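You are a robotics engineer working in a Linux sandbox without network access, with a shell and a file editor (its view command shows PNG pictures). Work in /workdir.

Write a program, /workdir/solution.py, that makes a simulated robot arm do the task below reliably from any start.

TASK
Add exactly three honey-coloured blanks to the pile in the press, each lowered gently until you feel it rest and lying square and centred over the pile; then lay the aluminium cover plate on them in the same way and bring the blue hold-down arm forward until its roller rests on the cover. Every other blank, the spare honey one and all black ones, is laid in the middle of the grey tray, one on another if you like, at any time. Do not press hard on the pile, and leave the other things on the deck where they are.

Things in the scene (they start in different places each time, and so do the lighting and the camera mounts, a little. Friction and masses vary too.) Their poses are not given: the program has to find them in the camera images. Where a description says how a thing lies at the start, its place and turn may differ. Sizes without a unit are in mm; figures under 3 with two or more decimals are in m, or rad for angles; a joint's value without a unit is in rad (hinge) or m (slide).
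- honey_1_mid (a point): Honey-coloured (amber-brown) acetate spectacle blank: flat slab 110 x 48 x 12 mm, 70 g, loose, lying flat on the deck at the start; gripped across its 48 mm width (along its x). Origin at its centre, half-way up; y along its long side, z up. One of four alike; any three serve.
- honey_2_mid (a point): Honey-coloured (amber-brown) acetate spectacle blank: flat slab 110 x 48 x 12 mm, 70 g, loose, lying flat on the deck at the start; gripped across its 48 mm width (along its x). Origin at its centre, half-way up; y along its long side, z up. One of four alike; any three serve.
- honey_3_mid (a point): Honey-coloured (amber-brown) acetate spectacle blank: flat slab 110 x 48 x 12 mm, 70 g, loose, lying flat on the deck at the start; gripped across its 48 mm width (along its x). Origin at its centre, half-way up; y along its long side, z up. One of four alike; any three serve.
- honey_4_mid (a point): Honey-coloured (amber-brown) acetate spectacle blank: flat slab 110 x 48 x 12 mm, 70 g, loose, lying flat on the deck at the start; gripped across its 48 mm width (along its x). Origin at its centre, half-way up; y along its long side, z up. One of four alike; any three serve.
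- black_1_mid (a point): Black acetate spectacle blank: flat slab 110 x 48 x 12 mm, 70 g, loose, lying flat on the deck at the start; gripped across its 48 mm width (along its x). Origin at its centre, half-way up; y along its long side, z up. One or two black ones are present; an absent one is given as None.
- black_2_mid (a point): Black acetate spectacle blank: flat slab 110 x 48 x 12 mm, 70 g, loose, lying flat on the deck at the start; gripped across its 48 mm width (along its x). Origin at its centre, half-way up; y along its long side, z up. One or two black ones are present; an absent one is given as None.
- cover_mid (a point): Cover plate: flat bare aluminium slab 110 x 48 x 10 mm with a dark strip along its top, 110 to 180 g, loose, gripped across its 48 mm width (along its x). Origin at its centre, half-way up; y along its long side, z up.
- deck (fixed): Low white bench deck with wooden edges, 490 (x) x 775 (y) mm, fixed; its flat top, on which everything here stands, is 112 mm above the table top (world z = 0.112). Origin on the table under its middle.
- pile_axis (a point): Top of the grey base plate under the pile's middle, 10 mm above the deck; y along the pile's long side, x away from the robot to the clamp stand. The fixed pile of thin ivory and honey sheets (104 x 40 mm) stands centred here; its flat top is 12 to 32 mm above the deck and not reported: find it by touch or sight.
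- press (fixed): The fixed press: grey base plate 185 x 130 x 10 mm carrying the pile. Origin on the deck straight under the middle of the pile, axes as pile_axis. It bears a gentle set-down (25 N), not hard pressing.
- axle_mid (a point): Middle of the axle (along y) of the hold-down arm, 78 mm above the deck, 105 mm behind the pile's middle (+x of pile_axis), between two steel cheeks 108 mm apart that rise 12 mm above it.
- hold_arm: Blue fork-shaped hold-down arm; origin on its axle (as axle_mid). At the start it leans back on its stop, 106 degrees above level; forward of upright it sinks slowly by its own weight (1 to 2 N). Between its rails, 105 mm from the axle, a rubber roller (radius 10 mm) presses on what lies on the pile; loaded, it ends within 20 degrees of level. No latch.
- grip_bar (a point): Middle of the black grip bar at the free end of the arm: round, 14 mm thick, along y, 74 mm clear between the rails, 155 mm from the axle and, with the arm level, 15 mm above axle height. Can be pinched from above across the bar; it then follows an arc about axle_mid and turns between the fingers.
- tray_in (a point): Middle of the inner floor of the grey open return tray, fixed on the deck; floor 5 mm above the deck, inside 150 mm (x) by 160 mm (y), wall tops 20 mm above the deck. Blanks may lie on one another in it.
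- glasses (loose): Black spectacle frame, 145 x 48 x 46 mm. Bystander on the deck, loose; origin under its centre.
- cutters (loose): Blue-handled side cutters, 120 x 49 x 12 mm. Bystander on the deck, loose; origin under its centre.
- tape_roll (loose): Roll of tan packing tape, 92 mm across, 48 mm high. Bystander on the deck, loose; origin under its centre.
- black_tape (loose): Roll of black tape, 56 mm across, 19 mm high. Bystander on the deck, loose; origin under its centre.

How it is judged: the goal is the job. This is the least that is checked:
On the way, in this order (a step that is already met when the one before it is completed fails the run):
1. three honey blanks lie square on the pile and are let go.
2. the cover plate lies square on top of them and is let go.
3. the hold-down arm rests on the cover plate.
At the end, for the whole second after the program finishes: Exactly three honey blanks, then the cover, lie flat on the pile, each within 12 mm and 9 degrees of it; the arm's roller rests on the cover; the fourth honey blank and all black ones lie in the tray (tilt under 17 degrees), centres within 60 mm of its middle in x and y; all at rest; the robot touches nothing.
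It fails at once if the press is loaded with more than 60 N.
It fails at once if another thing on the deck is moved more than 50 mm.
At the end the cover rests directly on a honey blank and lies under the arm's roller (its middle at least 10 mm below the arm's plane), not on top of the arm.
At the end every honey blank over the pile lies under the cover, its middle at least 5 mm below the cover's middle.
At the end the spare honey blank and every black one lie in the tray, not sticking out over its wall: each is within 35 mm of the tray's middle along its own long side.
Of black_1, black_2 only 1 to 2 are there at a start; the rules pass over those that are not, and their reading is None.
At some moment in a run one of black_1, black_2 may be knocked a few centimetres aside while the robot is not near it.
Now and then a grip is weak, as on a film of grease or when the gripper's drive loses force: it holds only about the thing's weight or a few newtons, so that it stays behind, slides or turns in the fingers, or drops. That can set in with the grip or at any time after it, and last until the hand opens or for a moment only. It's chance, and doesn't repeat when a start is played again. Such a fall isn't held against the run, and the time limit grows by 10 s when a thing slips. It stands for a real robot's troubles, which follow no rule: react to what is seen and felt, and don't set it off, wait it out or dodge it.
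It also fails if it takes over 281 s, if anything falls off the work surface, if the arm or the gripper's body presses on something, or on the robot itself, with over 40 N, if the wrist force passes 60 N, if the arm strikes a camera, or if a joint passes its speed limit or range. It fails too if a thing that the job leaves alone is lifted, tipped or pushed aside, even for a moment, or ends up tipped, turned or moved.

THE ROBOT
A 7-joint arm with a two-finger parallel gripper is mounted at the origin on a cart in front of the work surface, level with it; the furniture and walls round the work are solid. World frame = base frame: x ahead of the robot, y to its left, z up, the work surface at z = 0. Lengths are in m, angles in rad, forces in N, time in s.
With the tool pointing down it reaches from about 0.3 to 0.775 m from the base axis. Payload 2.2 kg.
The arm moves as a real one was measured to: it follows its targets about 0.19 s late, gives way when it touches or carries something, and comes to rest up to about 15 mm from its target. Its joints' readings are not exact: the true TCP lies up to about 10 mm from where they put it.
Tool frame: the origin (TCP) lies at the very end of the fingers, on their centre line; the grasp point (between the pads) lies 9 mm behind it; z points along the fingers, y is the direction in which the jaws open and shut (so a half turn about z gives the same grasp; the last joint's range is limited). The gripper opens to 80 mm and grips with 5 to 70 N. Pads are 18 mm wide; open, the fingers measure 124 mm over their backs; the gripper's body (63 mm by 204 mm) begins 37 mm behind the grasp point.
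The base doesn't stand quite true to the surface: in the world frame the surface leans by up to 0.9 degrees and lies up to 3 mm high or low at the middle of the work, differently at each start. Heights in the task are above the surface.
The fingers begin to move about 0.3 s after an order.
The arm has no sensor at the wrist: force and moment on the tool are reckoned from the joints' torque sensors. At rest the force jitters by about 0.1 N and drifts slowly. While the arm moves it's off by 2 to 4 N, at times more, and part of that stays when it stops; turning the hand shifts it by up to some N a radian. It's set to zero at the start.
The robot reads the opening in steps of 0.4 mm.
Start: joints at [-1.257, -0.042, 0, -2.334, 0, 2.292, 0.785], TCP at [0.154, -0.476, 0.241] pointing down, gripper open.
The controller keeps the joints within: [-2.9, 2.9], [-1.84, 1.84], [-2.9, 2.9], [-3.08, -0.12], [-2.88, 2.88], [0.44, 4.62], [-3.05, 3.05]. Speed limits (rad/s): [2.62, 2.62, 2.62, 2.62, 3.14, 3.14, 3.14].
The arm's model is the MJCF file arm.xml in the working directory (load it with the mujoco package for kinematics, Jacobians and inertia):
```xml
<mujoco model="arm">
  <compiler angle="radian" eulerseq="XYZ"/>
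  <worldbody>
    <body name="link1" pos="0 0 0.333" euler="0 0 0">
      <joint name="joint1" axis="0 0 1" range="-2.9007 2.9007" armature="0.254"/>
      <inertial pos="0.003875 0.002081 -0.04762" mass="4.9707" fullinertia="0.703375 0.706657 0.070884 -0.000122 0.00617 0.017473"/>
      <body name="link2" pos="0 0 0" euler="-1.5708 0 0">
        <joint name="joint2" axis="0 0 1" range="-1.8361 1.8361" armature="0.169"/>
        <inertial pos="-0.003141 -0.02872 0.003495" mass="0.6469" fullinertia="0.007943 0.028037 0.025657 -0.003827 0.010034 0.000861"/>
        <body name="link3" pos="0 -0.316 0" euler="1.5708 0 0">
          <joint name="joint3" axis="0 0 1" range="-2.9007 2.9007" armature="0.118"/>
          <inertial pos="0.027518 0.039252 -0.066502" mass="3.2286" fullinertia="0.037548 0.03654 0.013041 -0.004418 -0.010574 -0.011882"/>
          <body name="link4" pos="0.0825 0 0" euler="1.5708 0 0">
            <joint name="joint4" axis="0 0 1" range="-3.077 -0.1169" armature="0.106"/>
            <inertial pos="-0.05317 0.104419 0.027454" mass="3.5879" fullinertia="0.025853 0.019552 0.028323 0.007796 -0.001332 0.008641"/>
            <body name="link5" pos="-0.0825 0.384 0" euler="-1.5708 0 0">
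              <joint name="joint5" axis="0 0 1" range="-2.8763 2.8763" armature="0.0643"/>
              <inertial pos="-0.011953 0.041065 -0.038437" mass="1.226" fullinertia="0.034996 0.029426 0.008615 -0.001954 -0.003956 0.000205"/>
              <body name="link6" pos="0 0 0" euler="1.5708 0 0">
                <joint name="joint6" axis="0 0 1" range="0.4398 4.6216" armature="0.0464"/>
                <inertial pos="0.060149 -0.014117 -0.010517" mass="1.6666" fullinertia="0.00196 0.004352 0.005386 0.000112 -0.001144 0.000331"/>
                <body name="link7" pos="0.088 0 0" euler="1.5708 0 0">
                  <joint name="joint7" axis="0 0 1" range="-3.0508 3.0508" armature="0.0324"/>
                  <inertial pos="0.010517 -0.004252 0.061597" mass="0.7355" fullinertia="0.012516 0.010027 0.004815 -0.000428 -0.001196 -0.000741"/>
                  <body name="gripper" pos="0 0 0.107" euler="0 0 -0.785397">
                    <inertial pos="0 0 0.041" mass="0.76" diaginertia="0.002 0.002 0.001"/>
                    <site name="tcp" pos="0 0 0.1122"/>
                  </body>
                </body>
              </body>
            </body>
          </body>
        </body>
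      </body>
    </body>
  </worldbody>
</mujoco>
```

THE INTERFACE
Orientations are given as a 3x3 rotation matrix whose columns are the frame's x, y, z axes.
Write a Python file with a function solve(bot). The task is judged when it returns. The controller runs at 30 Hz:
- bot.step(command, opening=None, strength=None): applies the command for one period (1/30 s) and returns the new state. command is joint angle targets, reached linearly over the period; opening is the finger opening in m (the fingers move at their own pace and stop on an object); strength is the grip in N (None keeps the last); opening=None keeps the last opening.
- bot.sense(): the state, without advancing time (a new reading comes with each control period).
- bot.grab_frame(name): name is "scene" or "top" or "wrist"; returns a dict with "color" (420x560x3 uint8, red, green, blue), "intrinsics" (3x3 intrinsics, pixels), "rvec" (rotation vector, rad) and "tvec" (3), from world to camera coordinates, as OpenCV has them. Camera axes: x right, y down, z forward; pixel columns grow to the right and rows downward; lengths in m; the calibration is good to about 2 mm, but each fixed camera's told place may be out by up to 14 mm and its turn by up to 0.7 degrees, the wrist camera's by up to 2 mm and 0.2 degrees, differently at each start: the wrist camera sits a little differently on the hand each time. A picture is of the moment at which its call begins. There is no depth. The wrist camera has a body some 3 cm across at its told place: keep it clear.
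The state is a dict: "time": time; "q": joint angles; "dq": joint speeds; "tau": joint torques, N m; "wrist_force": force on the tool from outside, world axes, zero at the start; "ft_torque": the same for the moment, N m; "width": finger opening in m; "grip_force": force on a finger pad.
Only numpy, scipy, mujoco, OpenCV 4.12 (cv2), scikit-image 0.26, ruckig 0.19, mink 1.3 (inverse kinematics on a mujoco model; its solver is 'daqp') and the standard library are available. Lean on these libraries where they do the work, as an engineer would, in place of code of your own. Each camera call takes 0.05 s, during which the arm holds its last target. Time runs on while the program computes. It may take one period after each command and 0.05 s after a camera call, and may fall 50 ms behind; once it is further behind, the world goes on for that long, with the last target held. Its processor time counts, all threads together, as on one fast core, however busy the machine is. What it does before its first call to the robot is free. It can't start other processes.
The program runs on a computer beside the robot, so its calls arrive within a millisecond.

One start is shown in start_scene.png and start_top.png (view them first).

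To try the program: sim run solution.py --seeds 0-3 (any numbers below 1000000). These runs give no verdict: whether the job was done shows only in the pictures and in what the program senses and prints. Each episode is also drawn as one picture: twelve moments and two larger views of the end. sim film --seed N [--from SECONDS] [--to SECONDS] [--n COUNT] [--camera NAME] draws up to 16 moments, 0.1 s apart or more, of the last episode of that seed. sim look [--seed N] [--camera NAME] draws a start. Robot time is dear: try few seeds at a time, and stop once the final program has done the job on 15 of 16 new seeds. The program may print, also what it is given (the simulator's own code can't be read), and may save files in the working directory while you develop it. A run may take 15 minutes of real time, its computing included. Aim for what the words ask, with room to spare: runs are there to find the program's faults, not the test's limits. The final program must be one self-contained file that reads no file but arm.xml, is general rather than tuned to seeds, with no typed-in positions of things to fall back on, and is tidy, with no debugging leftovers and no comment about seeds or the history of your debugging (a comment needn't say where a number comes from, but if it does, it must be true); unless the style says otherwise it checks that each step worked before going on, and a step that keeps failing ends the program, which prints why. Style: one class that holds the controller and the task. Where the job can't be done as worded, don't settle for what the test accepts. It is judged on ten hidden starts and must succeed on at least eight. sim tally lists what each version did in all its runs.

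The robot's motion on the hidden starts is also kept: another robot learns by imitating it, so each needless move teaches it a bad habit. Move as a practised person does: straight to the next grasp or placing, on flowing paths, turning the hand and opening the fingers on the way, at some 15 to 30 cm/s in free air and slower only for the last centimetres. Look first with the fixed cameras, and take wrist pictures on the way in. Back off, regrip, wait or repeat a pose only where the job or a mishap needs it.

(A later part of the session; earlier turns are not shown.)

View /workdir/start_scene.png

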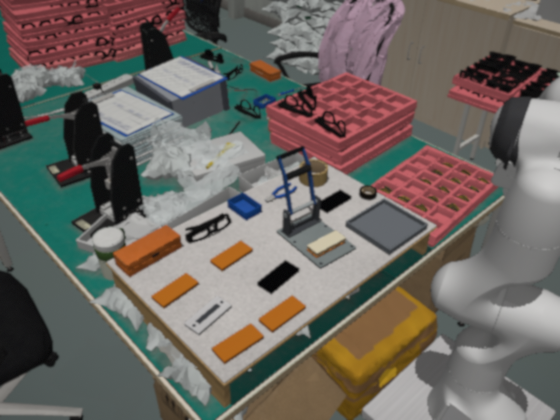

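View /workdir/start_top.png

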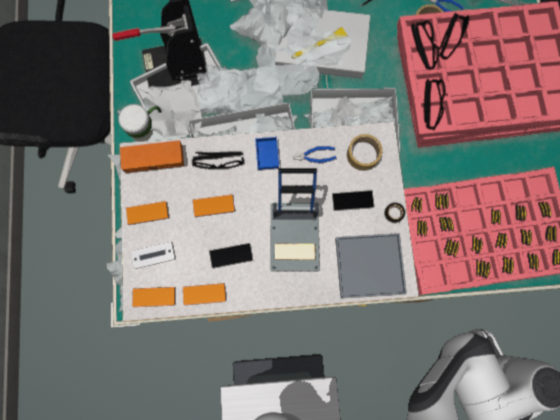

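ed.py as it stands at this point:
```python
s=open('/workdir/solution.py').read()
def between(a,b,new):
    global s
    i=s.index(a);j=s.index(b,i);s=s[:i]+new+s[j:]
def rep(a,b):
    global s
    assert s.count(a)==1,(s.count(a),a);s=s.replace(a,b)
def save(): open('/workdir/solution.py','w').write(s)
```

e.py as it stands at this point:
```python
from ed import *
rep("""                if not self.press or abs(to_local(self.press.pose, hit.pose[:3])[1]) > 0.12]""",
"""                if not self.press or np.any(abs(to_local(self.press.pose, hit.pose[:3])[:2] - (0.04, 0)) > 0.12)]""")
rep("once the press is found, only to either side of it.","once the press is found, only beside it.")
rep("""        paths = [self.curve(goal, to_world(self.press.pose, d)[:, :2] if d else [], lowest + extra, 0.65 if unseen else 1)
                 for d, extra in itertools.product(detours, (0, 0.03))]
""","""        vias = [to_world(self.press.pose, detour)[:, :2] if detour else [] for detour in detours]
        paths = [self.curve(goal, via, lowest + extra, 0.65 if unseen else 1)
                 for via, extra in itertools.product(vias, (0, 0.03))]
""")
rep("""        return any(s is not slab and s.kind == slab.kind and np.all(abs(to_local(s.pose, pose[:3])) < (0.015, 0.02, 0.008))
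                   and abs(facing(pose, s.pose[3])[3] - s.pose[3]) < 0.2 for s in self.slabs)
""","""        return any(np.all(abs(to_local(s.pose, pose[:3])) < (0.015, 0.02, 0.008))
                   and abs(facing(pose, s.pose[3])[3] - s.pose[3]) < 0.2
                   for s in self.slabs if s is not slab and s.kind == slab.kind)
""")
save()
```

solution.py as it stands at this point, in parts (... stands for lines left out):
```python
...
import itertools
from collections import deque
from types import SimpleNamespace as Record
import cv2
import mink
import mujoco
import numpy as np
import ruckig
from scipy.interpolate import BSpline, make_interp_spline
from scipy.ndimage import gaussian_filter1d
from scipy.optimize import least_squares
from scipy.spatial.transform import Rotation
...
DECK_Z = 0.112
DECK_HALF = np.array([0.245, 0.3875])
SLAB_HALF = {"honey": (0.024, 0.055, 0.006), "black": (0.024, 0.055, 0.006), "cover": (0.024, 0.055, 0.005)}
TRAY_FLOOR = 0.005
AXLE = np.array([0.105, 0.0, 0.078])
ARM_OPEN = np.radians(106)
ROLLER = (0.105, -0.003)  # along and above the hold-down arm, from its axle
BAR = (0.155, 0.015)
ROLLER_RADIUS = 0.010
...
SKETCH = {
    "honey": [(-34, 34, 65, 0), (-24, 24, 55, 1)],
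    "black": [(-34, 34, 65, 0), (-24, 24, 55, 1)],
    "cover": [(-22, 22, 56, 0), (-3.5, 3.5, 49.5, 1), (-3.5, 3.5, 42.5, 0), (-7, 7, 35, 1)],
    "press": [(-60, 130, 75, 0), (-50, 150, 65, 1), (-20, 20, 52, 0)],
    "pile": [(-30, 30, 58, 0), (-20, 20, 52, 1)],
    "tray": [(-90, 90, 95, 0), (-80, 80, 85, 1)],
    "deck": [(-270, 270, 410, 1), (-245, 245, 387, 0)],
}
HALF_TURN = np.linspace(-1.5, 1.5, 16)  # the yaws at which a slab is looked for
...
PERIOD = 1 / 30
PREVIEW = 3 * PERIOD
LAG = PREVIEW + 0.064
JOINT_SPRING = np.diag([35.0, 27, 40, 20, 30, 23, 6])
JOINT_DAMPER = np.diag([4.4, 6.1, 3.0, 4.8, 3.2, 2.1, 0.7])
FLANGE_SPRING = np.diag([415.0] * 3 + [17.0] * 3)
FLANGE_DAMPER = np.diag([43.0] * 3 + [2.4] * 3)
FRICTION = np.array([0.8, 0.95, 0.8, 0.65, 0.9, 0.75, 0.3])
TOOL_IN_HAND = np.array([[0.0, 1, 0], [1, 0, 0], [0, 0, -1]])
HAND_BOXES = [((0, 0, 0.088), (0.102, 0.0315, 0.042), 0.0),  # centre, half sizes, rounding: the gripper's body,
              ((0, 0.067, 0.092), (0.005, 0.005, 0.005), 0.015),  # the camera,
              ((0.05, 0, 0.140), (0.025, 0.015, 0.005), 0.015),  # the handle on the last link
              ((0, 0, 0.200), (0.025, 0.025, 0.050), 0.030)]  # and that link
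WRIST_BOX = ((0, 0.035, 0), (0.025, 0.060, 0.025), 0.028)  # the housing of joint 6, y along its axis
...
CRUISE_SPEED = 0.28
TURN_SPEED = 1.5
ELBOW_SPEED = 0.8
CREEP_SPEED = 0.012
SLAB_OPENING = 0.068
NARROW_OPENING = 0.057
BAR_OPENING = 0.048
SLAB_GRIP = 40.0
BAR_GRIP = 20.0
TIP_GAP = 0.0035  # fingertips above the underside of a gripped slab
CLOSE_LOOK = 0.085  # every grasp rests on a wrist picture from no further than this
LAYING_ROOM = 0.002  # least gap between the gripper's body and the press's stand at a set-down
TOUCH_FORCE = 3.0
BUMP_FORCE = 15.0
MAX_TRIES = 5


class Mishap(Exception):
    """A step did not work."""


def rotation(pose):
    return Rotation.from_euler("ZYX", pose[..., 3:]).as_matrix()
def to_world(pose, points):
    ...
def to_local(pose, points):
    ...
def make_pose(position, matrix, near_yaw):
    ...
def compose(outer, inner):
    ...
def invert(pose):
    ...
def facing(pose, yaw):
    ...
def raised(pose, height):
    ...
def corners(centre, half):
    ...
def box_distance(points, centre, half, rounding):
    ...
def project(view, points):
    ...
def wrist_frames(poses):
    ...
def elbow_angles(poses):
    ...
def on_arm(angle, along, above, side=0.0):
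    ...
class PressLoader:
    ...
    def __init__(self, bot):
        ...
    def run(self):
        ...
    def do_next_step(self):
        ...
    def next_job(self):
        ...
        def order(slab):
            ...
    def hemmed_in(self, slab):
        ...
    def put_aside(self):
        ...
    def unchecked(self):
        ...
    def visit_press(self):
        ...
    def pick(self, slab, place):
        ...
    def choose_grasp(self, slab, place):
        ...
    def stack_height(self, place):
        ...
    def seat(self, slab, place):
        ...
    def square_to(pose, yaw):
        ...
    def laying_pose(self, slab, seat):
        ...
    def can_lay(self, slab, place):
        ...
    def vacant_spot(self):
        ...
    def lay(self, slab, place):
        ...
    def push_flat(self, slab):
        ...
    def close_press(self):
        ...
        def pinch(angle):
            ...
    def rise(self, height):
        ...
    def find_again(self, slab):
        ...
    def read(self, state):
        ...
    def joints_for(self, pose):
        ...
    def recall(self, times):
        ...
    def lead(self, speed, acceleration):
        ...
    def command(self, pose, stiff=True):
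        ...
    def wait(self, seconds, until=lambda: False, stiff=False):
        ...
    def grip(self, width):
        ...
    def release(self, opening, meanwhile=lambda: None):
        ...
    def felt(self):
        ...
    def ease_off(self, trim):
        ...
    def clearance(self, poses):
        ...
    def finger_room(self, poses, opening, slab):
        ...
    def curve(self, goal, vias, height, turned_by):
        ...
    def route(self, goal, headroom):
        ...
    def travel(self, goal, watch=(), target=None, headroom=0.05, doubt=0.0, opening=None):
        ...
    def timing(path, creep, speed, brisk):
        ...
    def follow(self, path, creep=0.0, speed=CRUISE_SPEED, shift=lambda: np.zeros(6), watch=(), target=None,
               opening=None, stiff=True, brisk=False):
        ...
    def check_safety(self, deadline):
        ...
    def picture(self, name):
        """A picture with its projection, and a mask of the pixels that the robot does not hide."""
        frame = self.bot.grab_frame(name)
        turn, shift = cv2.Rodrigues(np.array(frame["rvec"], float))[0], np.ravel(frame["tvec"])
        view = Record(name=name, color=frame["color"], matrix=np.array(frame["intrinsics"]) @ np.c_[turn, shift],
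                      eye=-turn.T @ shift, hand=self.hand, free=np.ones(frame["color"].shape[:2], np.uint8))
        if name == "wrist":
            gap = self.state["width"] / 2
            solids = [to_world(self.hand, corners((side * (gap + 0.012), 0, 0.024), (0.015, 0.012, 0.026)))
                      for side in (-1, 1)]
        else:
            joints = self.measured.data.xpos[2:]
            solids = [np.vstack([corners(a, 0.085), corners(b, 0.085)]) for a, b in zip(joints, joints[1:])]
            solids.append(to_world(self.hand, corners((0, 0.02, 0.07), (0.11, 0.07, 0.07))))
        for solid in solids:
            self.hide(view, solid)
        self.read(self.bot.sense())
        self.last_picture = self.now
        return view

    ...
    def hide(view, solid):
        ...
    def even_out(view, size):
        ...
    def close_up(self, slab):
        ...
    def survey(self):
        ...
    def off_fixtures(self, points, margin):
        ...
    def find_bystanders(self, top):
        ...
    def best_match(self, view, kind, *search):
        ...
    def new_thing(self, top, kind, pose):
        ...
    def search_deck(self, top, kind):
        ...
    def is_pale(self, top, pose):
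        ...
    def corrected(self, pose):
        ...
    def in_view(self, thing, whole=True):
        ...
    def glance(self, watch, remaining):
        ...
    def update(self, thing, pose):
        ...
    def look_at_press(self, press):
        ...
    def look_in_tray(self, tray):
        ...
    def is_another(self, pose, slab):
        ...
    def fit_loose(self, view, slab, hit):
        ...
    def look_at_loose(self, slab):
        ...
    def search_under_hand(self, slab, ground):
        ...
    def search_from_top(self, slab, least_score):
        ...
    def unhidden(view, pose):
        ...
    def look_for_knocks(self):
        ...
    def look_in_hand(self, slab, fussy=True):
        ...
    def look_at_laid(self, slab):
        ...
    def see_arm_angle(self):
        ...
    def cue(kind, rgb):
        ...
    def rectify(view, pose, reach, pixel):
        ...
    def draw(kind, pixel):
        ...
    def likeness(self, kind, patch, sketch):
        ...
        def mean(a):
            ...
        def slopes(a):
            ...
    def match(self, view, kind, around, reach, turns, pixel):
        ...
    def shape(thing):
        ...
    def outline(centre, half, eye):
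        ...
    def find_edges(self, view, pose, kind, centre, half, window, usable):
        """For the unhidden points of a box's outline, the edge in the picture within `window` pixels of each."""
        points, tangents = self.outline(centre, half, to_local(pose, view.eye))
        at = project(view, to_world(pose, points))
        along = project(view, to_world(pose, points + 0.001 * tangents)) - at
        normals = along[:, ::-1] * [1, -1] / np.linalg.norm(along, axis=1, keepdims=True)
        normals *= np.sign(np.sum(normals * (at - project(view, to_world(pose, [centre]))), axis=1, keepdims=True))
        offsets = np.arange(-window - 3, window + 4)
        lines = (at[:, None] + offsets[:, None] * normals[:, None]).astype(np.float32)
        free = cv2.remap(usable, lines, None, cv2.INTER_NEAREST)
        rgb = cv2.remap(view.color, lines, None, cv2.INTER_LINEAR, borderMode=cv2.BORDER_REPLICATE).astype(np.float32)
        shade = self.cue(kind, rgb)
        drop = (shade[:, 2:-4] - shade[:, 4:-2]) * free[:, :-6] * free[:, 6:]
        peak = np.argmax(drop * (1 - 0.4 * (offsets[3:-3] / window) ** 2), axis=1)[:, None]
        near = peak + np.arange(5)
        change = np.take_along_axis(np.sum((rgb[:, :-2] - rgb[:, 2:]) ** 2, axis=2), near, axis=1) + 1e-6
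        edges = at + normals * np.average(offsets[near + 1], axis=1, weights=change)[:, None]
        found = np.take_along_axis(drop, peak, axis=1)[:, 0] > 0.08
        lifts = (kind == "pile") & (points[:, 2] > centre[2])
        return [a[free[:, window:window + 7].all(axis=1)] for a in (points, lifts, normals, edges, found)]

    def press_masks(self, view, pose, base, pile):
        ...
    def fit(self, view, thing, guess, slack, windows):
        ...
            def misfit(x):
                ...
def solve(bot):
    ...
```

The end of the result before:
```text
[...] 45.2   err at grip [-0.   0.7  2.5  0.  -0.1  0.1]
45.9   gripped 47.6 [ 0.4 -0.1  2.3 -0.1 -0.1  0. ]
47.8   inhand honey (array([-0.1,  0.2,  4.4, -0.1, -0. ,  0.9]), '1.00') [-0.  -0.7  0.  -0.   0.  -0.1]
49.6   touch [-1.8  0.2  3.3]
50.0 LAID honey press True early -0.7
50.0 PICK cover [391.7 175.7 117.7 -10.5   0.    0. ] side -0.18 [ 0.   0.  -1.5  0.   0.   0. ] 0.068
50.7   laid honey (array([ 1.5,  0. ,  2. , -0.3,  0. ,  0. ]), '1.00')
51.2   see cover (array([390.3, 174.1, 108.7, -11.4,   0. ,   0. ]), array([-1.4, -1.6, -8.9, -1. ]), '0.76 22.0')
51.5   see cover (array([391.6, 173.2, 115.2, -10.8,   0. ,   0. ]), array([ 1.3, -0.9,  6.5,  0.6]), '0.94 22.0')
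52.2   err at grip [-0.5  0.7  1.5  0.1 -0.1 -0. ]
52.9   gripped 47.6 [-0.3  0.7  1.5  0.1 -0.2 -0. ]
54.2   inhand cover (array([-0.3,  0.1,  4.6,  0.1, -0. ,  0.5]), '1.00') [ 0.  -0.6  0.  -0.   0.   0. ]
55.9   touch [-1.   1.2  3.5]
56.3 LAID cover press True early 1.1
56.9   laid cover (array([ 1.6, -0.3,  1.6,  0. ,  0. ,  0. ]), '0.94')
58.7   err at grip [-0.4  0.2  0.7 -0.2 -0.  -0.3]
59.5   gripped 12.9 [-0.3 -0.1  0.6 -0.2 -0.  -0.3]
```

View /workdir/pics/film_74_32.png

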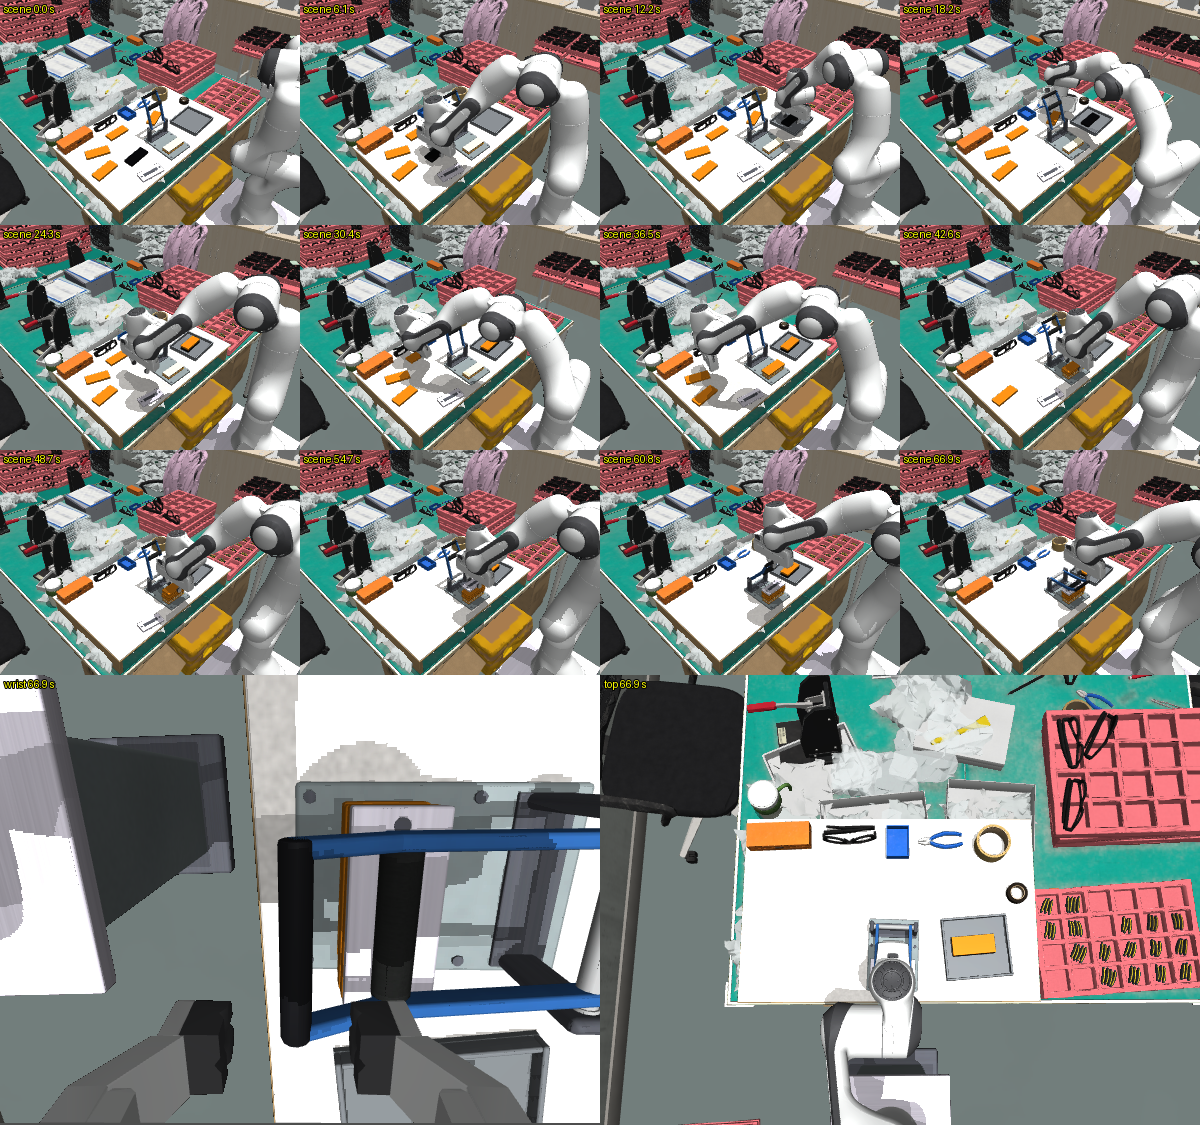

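```bash
cd /workdir && cat sheet.py; cat off.py; python sheet.py data/r26966405.pkl 24 28.5
```

View /workdir/pics/b.png

```text
import pickle,sys,cv2,numpy as np,solution as S
from types import SimpleNamespace as R
d=pickle.load(open(sys.argv[1],'rb'));t0,t1=float(sys.argv[2]),float(sys.argv[3]);ims=[]
for i,(n,st,f) in enumerate(d['frames']):
    if t0<=st['time']<=t1:
        im=f['color'].copy();Rm=cv2.Rodrigues(np.array(f['rvec']))[0];v=R(matrix=f['intrinsics']@np.c_[Rm,f['tvec']]);eye=-Rm.T@f['tvec']
        fs=[x for x in d['fits'] if x[0]==i and x[1]==n and x[4]]
        if fs:
            _,_,k,g,r=max(fs,key=lambda x:x[4].support)
            for _,c,h in S.PressLoader.shape(R(kind=k,floor=r.floor)):
                for p in S.project(v,S.to_world(r.pose,S.PressLoader.outline(c,h,S.to_local(r.pose,eye))[0])):cv2.circle(im,tuple(np.round(p).astype(int)),1,(0,255,0),-1)
        cv2.putText(im,'%.1f'%st['time'],(5,18),0,.6,(255,255,0),2);ims.append(im)
ims=ims[:12];ims+=[0*ims[0]]*(-len(ims)%3)
cv2.imwrite('pics/b.png',np.vstack([np.hstack(ims[i:i+3]) for i in range(0,len(ims),3)])[:,:,::-1])
# offline: survey + grasp choice + routes on saved starts
import pickle,glob,time,numpy as np,cv2,sys
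import solution as S
np.set_printoptions(precision=3,suppress=True,linewidth=170)
class Bot:
    def __init__(s,d):s.d=d
    def sense(s):return s.d['s']
    def grab_frame(s,n):return s.d[n]
if __name__=='__main__':
  for p in sorted(glob.glob('data/s*.pkl')):
    L=S.PressLoader(Bot(pickle.load(open(p,'rb'))));t=time.process_time()
    try:L.survey()
    except S.Mishap as e: print(p,'FAIL',e);continue
    print(p[5:],'%.0fms'%(1e3*(time.process_time()-t)),'press',L.press.pose[[0,1,3]],'h %.4f'%L.press.floor,'tray',L.tray.pose[[0,1,3]],len(L.slabs))
    for s in L.slabs:
        side,hold=L.choose_grasp(s)
        if L.room<.03 or hold[1] or hold[5]:
            t=time.process_time();L.route(S.compose(S.facing(s.pose,side),hold),.085)
            print('    ',s.kind,S.to_local(L.press.pose,s.pose[:3]),'yaw %.2f side %.2f'%(s.pose[3]-L.press.pose[3],side),hold[[1,5]],'room %.3f spare %.3f'%(L.room,L.spare),'%.0fms'%(1e3*(time.process_time()-t)))
```

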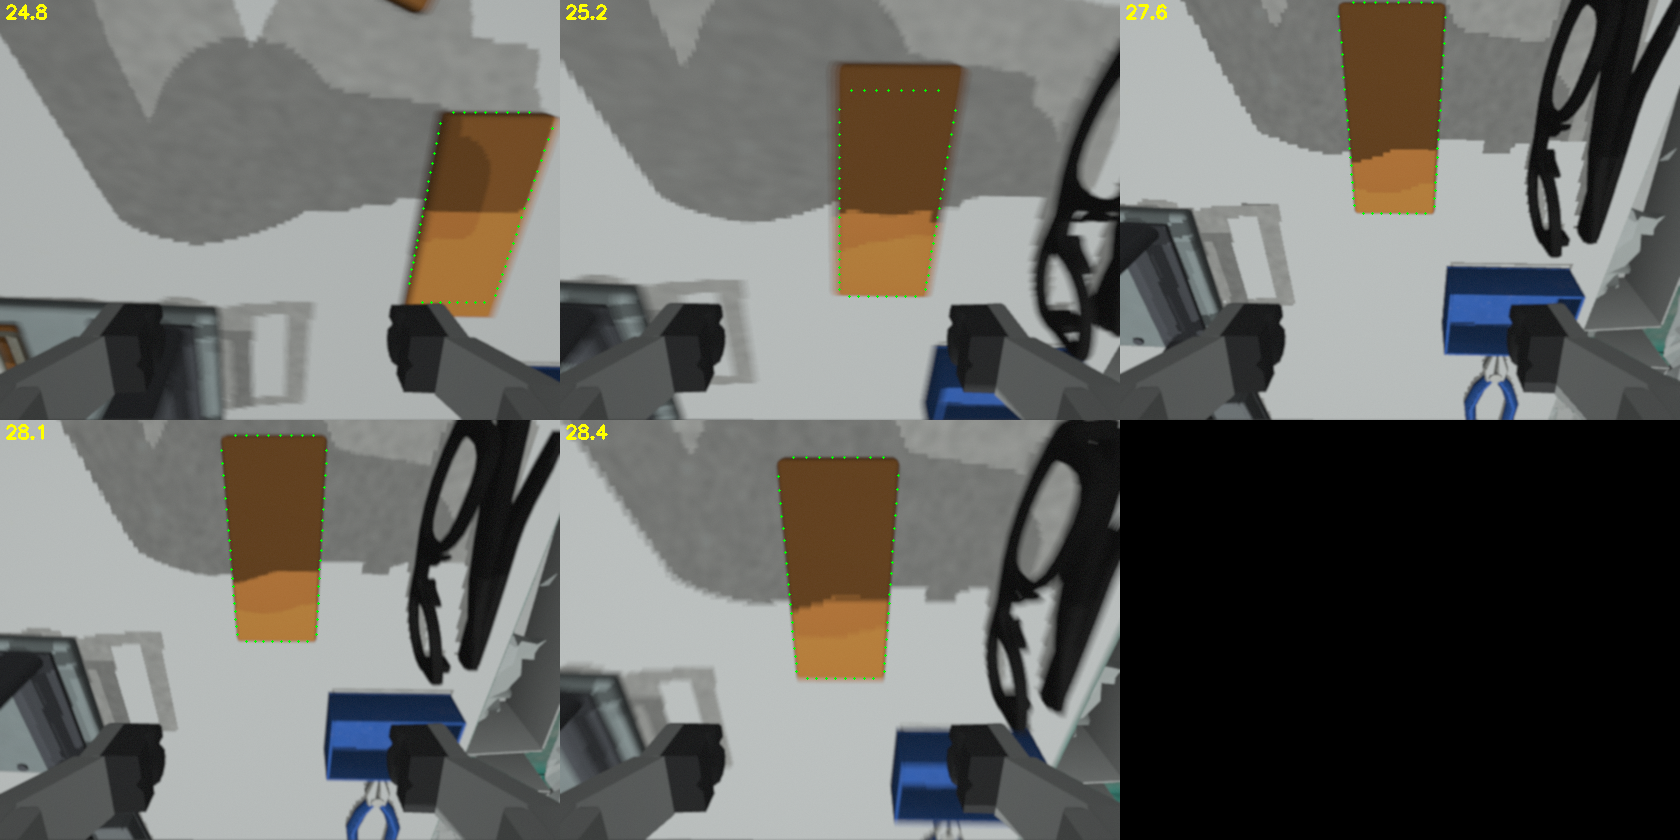

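```bash
cd /workdir && ls -la data/r*.pkl | awk '{print $5,$8,$9}' && cat > blur.py <<'EOF'
import pickle,numpy as np,cv2,solution as S
from types import SimpleNamespace as R
np.set_printoptions(precision=2,suppress=True,linewidth=200)
d=pickle.load(open('data/r26966405.pkl','rb'))
T=np.array([x[0] for x in d['log']]);H=np.array([x[3] for x in d['log']])
def hand(t):return np.array([np.interp(t,T,c) for c in H.T])
def M(p):return np.vstack([np.c_[S.rotation(p),p[:3]],[0,0,0,1]])
for i,(n,st,f) in enumerate(d['frames']):
  if n=='wrist' and (24.7<st['time']<25.3 or 36.4<st['time']<36.9 or 44<st['time']<44.5):
    r=[x for x in d['fits'] if x[0]==i][-1][4];t=st['time']
    Rm=cv2.Rodrigues(np.array(f['rvec']))[0];P=f['intrinsics']@np.c_[Rm,f['tvec']]
    P0=P@M(hand(t))@np.linalg.inv(M(hand(t-1/30)))
    for sx in(-1,1):
        p=S.to_world(r.pose,[(sx*.024,-.04,.006)]);a=S.project(R(matrix=P),p)[0];b=S.project(R(matrix=P0),p)[0]
        x,y=np.round(a).astype(int)
        print('%.2f'%t,'px/tick',a-b,f['color'][y,max(x-12,0):x+13,2])
EOF
python blur.py
```

```text
28864396 08:38 data/r24687769.pkl
26599977 08:41 data/r24885807.pkl
29609534 08:41 data/r24891809.pkl
31044522 08:41 data/r24898308.pkl
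30320386 08:41 data/r24904168.pkl
31770459 08:58 data/r25886564.pkl
33937308 08:58 data/r25890177.pkl
33170119 08:58 data/r25892709.pkl
39123059 08:58 data/r25901470.pkl
30324560 09:02 data/r26170435.pkl
27394252 09:02 data/r26171654.pkl
28897623 09:02 data/r26171871.pkl
31021252 09:03 data/r26180385.pkl
40565849 09:06 data/r26378945.pkl
28846899 09:15 data/r26922118.pkl
28115670 09:15 data/r26925210.pkl
34568806 09:15 data/r26959458.pkl
33191315 09:16 data/r26966405.pkl
24.82 px/tick [-10.66  -2.66] [126 112 100  86  66  44  37  38  42  46  49  48  52  53  56  53  55  54  56  54  57  55  56  57  56]
24.82 px/tick [-10.42  -2.69] [ 54  54  55  55  55  54  55  53  54  55  66  83 100 111 123 133 141 149 157 162 169 175 177 179 178]
25.20 px/tick [-12.75  -0.13] [187 183 175 167 163 154 145 142 132 120 112 103  86  64  56  58  57  61  59  57  59  57  61  58  57]
25.20 px/tick [-11.14  -0.1 ] [ 59  57  58  59  58  58  58  59  55  59  63  83 100 114 127 137 147 155 164 169 179 184 186 185 186]
36.58 px/tick [-8.1  10.48] [122 120 122 121 123 121 119 113 108  98  88  78  65  52  39  31  32  32  33  33  33  32  28  32  32]
36.58 px/tick [-8.44  9.96] [ 34  31  33  32  33  34  31  33  33  34  44  60  73  87  98 107 114 118 121 123 122 122 122 121 123]
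36.79 px/tick [-4.89 10.51] [122 122 124 123 124 124 124 123 121 115 106  94  81  58  43  34  32  33  35  34  33  36  33  33  34]
36.79 px/tick [-3.3  10.16] [ 33  34  34  32  33  32  33  35  34  32  34  57  84 105 118 122 126 132 145 160 177 188 193 193 194]
44.16 px/tick [-8.46 12.2 ] [117 117 115 116 116 113 109 104  97  88  79  69  55  41  33  31  33  30  31  31  32  30  28  31  34]
44.16 px/tick [-8.96 12.49] [ 33  32  34  31  26  32  31  31  32  31  40  54  68  81  89  95 103 108 112 113 113 114 112 111 112]
44.38 px/tick [-6.42 10.34] [123 122 123 122 122 122 121 119 116 109 100  89  75  57  38  33  34  32  34  35  33  33  35  33  33]
44.38 px/tick [-5.1  10.51] [ 32  31  34  37  44  46  48  46  45  46  67 102 132 157 176 186 189 188 188 189 189 189 188 189 188]
```

```bash
cd /workdir && cp solution.py sol_old.py && cat > bench.py <<'EOF'
# re-run look_at_loose on recorded frames; truth = hand at grip * in-hand fit
import pickle,glob,sys,numpy as np,cv2,importlib,time
from types import SimpleNamespace as R
import sol_old as O
np.set_printoptions(precision=1,suppress=True,linewidth=200)
def build():
    out=[]
    for p in sorted(glob.glob('data/r2*.pkl')):
        d=pickle.load(open(p,'rb'))
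        T=np.array([x[0] for x in d['log']]);H=np.array([x[3] for x in d['log']]);W=np.array([x[4]['width'] for x in d['log']])
        hand=lambda t:np.array([np.interp(t,T,c) for c in H.T])
        grips=[T[i] for i in range(1,len(T)-12) if W[i-1]>.0485>=W[i] and W[i+12]>.046]
        F=d['frames'];seen=set()
        for g in grips:
            fs=[x for x in d['fits'] if x[1]=='wrist' and x[4] and x[2] in O.SLAB_HALF and g<F[x[0]][1]['time']<g+4 and F[x[0]][1]['width']<.0485]
            if not fs:continue
            x=fs[0];ih=O.compose(O.invert(hand(F[x[0]][1]['time'])),x[4].pose)
            if x[4].support<.95:continue
            truth=O.compose(hand(g+.03),ih)
            for y in d['fits']:
                n,st,f=F[y[0]]
                if y[1]=='wrist' and y[2]==x[2] and g-3<st['time']<g-.3 and y[0] not in seen and np.linalg.norm(y[3][:2]-truth[:2])<.03:
                    seen.add(y[0]);out.append(dict(run=p,frame=(st,f),kind=x[2],guess=y[3],truth=truth,prev=hand(st['time']-1/30),pt=st['time']-1/30))
    pickle.dump(out,open('data/bench.pkl','wb'));return out
try:B=pickle.load(open('data/bench.pkl','rb'))
except FileNotFoundError:B=build()
class Bot:
    def sense(s):return s.st
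    def grab_frame(s,n):return s.f
def run(S,verbose=False,dz=0):
    b=Bot();b.st=B[0]['frame'][0];L=S.PressLoader(b);L.tray=R(stack=[]);L.press=R(stack=[]);E=[];t0=time.process_time()
    for c in B:
        b.st,b.f=c['frame'];L.read(b.st);got=[]
        L.update=lambda t,p:got.append(p)
        s=R(kind=c['kind'],pose=S.raised(c['guess'],dz),tumbled=False,floor=.022);L.slabs=[s]
        L.look_at_loose(s)
        rng=np.linalg.norm(L.hand[:3]-c['truth'][:3]);v=(L.hand-c['prev'])*30
        if got:
            e=(S.facing(got[0],c['truth'][3])-c['truth'])[:4]*[1e3,1e3,1e3,57.3]
        else:e=np.full(4,np.nan)
        E.append(np.r_[e,rng,v[:3],'honey black cover'.split().index(c['kind'])])
    E=np.array(E);print('ms each %.0f'%(1e3*(time.process_time()-t0)/len(B)))
    for nm,m in(('far',E[:,4]>.085),('near',E[:,4]<=.085)):
        for k in range(3):
            e=E[m&(E[:,8]==k),:4];print(nm,k,len(e),'miss',np.isnan(e[:,0]).sum(),'mean',np.nanmean(e,0),'sd',np.nanstd(e,0),'max',np.nanmax(abs(e),0))
    ok=~np.isnan(E[:,0]);print('err vs vel (ms)',[round(np.polyfit(E[ok,5+i],E[ok,i],1)[0],1) for i in range(3)])
    return E
if __name__=='__main__':
    E=run(importlib.import_module(sys.argv[1]),dz=float(sys.argv[2]) if sys.argv[2:] else 0);np.save('data/E.npy',E)
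EOF
python bench.py sol_old
```

```text
ms each 16
far 0 75 miss 1 mean [ 0.1 -0.9 -0.9  0.1] sd [1.  1.  2.3 0.2] max [ 3.8  4.8 14.6  1. ]
far 1 28 miss 0 mean [-0.4 -1.  -0.5  0.1] sd [0.6 1.2 1.  0.1] max [1.3 3.6 3.4 0.4]
far 2 20 miss 0 mean [ 0.1 -1.1 -0.7  0. ] sd [0.7 0.6 3.2 0.3] max [ 1.6  2.3 11.1  0.8]
near 0 46 miss 0 mean [-0.5 -0.9 -0.4  0.1] sd [0.5 0.7 2.7 0.2] max [ 1.7  2.1 13.   1. ]
near 1 26 miss 1 mean [-0.4 -0.8 -0.4  0.1] sd [0.6 0.5 2.  0.1] max [1.5 2.1 6.2 0.4]
near 2 14 miss 0 mean [ 0.1 -1.   0.   0. ] sd [0.3 0.2 1.8 0.2] max [0.6 1.4 4.6 0.4]
err vs vel (ms) [np.float64(0.9), np.float64(2.3), np.float64(-2.5)]
```

```bash
cd /workdir && cat > b2.py <<'EOF'
from bench import *
E=np.load('data/E.npy')
for r in sorted({c['run'] for c in B}):
    m=np.array([c['run']==r for c in B]);print(r[5:],E[m,2])
EOF
python b2.py
```

```text
r24687769.pkl [-5.1 -0.2 -0.   0.4 -0.4  0.1  0.3 -0.   0. ]
r24885807.pkl [-2.5 -0.3 -0.5  0.1 -0.7  0.1  0.1 -0.7  0.1  0.3  0.9]
r24891809.pkl [-1.   0.  -1.5 -0.2 -0.9 -0.1 -0.1 -0.  -0.2 -0.5]
r24898308.pkl [-0.5 -0.3 -0.7 -2.7 -0.3 -0.1 -0.4 -0.3  0.3 -1.3  0.1]
r24904168.pkl [-3.2 -0.5 -1.9 -1.8 -2.1 -0.4 -3.9 -0.7 -0.4 -1. ]
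r25886564.pkl [-0.1  0.2 -0.7  0.1 -0.1 -0.5  0.8 -1.7  0.  -0.9 -0.4]
r25890177.pkl [-0.   0.5  0.3  1.2  2.   1.3 -0.6 -0.5 -0.2 -0.3  0.3]
r25892709.pkl [-0.3 -0.  -0.   0.5 -0.7  2.5 -0.1  0.3 -0.7  0.9 -0.4  0.3 -0.2  0.2]
r25901470.pkl [-0.4  0.6  0.2 -0.8  0.6  0.2  0.7 -2.1  1.1 -0.1  0.3 -0.1  0.6]
r26170435.pkl [-0.   0.4 -0.2 -4.2  0.5 -1.5  0.6  0.3  0.   0.7  0.   0.6]
r26171654.pkl [-0.5  0.  -1.4 -0.1 -1.   0.2  0.2  0.2  0.  -0.4  0.3  0.7]
r26171871.pkl [-1.6 -0.3 -1.5  0.1 -0.2  0.1 -0.3 -0.6  0.1]
r26180385.pkl [ 2.8  5.4 -3.6  0.6 -1.9  0.7  2.7  3.  -0.   0.3  0.1  0.3]
r26378945.pkl [ -0.4  -0.4  -0.  -13.    0.2   0.9   1.    0.6  -0.    0.5   1.4   1.4   1. ]
r26922118.pkl [-0.5  0.9  0.1 -2.8  0.7  0.1 -0.6  0.3  2.2  2.2  2.1]
r26925210.pkl [-0.  -0.  -2.4  0.7  1.1  1.   1.   0.4  0.5  0.6  0.5  0.4]
r26959458.pkl [-1.6 -3.8  0.6  0.8 -1.1 -4.   0.6  0.6 -1.4 -8.4 -4. ]
r26966405.pkl [ -3.4  -6.2   nan   1.2  -3.6   nan -14.6  -9.7   0.3  -0.1  -2.8  -6.   -3.9  -7.2  -4.2 -11.1  -4.6]
```

```bash
cd /workdir && cat > e.py <<'EOF'
from ed import *
between("""        offsets = np.arange(-window - 3, window + 4)
""","""        lifts = (kind == "pile")""","""        margin = 3 + view.blur
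        offsets = np.arange(-window - margin, window + margin + 1)
        lines = (at[:, None] + offsets[:, None] * normals[:, None]).astype(np.float32)
        free = cv2.remap(usable, lines, None, cv2.INTER_NEAREST)
        rgb = cv2.remap(view.color, lines, None, cv2.INTER_LINEAR, borderMode=cv2.BORDER_REPLICATE).astype(np.float32)
        shade = self.cue(kind, rgb)
        drop = (np.roll(shade, 1, 1) - np.roll(shade, -1, 1)) * np.roll(free, 3, 1) * np.roll(free, -3, 1)
        peak = np.argmax(drop * (1 - 0.4 * (offsets / window) ** 2) * (abs(offsets) <= window), axis=1)
        rows = np.arange(len(at))
        found = drop[rows, peak] > 0.08

        # Motion draws an edge out into a ramp of light; the edge lies at the ramp's middle.
        slope = np.gradient(rgb ** GAMMA, axis=1)
        slope = np.sum(slope * slope[rows, peak, None], axis=2)
        steep = slope > THR * slope[rows, peak, None]
        runs = np.cumsum(~steep, axis=1)
        apart = abs(offsets - offsets[peak, None])
        ramp = (steep & (runs == runs[rows, peak, None]) | (apart < 2)) & (apart < margin)
        middles = np.average(np.broadcast_to(offsets, ramp.shape), axis=1, weights=ramp * np.maximum(slope, 0)**PW + 1e-6)
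        edges = at + normals * middles[:, None]
""")
rep("""        return [a[free[:, window:window + 7].all(axis=1)] for""","""        return [a[free[:, abs(offsets) <= 3].all(axis=1)] for""")
rep("""hand=self.hand, free=np.ones(frame["color"].shape[:2], np.uint8))
        if name == "wrist":
""","""hand=self.hand, free=np.ones(frame["color"].shape[:2], np.uint8), blur=0)
        if name == "wrist":
            view.blur = int(min(100 * np.linalg.norm(self.state["dq"]), 18))
""")
rep("MAX_TRIES = 5\n","MAX_TRIES = 5\nGAMMA,THR,PW=2.2,.35,1\n")
save()
EOF
python e.py; grep -n "lifts = " solution.py; python bench.py solution; python b2.py
```

```text
1178:        lifts = (kind == "pile") & (points[:, 2] > centre[2])
ms each 15
far 0 75 miss 0 mean [-0.2 -0.7  0.6  0.1] sd [0.9 0.8 1.2 0.2] max [3.9 2.8 4.2 0.9]
far 1 28 miss 0 mean [-0.4 -1.   1.1  0.1] sd [0.8 0.9 1.1 0.2] max [1.5 2.5 5.6 0.6]
far 2 20 miss 0 mean [-0.  -0.9  1.   0. ] sd [0.5 0.9 1.  0.2] max [1.  2.2 2.9 0.5]
near 0 46 miss 0 mean [-0.5 -0.7  0.8  0.1] sd [0.5 0.7 2.2 0.2] max [ 1.5  2.3 13.   1. ]
near 1 26 miss 1 mean [-0.4 -0.4  1.2  0.1] sd [0.6 0.6 1.5 0.1] max [1.4 1.5 7.  0.4]
near 2 14 miss 0 mean [ 0.1 -0.7  0.9  0. ] sd [0.4 0.4 0.9 0.2] max [0.8 1.3 2.4 0.4]
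err vs vel (ms) [np.float64(-2.0), np.float64(1.3), np.float64(-0.8)]
r24687769.pkl [-3.2  0.5  0.9  1.3  0.4  1.   0.9  0.6  0.7]
r24885807.pkl [-1.2  0.4  1.2  1.4  0.   0.8  0.7 -0.1  0.9  0.7  1.2]
r24891809.pkl [0.6 0.6 0.  1.1 0.3 1.1 0.5 0.6 0.5 0.2]
r24898308.pkl [ 1.2  1.2  1.  -0.6  0.7  1.3  0.7  0.6  1.2  1.4  0.7]
r24904168.pkl [ 1.9  2.   0.7 -0.1  0.6  1.3  0.6  0.8  0.2  0.2]
r25886564.pkl [ 1.1  1.3  0.4  1.   1.4  2.9  1.3 -0.3  1.1  0.9  1. ]
r25890177.pkl [0.8 1.4 0.9 1.6 4.2 2.2 1.  0.9 1.5 2.4 1.9]
r25892709.pkl [0.7 1.  0.8 1.5 0.3 3.3 0.3 0.7 1.3 1.7 1.  1.4 1.1 1.9]
r25901470.pkl [ 0.4  1.4  0.7 -0.1  1.2  0.6  1.1  0.3  1.7  0.8  1.2  0.9  1.4]
r26170435.pkl [ 1.1  1.4  0.7 -3.   1.5 -0.6  1.2  0.8  0.6  1.3  0.5  1. ]
r26171654.pkl [ 1.2  1.4 -0.7  0.4 -0.1  1.   1.8  1.5  0.9  0.2  0.7  1.2]
r26171871.pkl [ 0.3  1.2 -0.6  1.3  0.6  0.8  0.5  0.1  0.5]
r26180385.pkl [ 5.6  7.  -2.6  1.3 -0.8  1.4  3.4  3.8  0.7  1.2  0.7  0.8]
r26378945.pkl [  1.7   0.8   1.4 -13.    0.9   1.6   1.3   1.5   1.    1.4   2.    2.1   1.6]
r26922118.pkl [ 0.8  1.9  1.1 -1.4  0.5  0.8  0.9  1.2  2.8  2.8  2.4]
r26925210.pkl [1.6 1.6 1.4 1.2 1.9 1.  1.5 1.3 0.9 1.5 1.  0.9]
r26959458.pkl [ 0.3 -1.2  2.   0.5  0.3  0.5  1.6  1.7  0.1  0.1 -0.1]
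r26966405.pkl [-0.3 -1.6  nan  2.8 -0.8 -0.5 -0.1 -0.7  1.2  1.3 -0.6  1.8 -0.3  1.2  1.  -0.3 -1.5]
```

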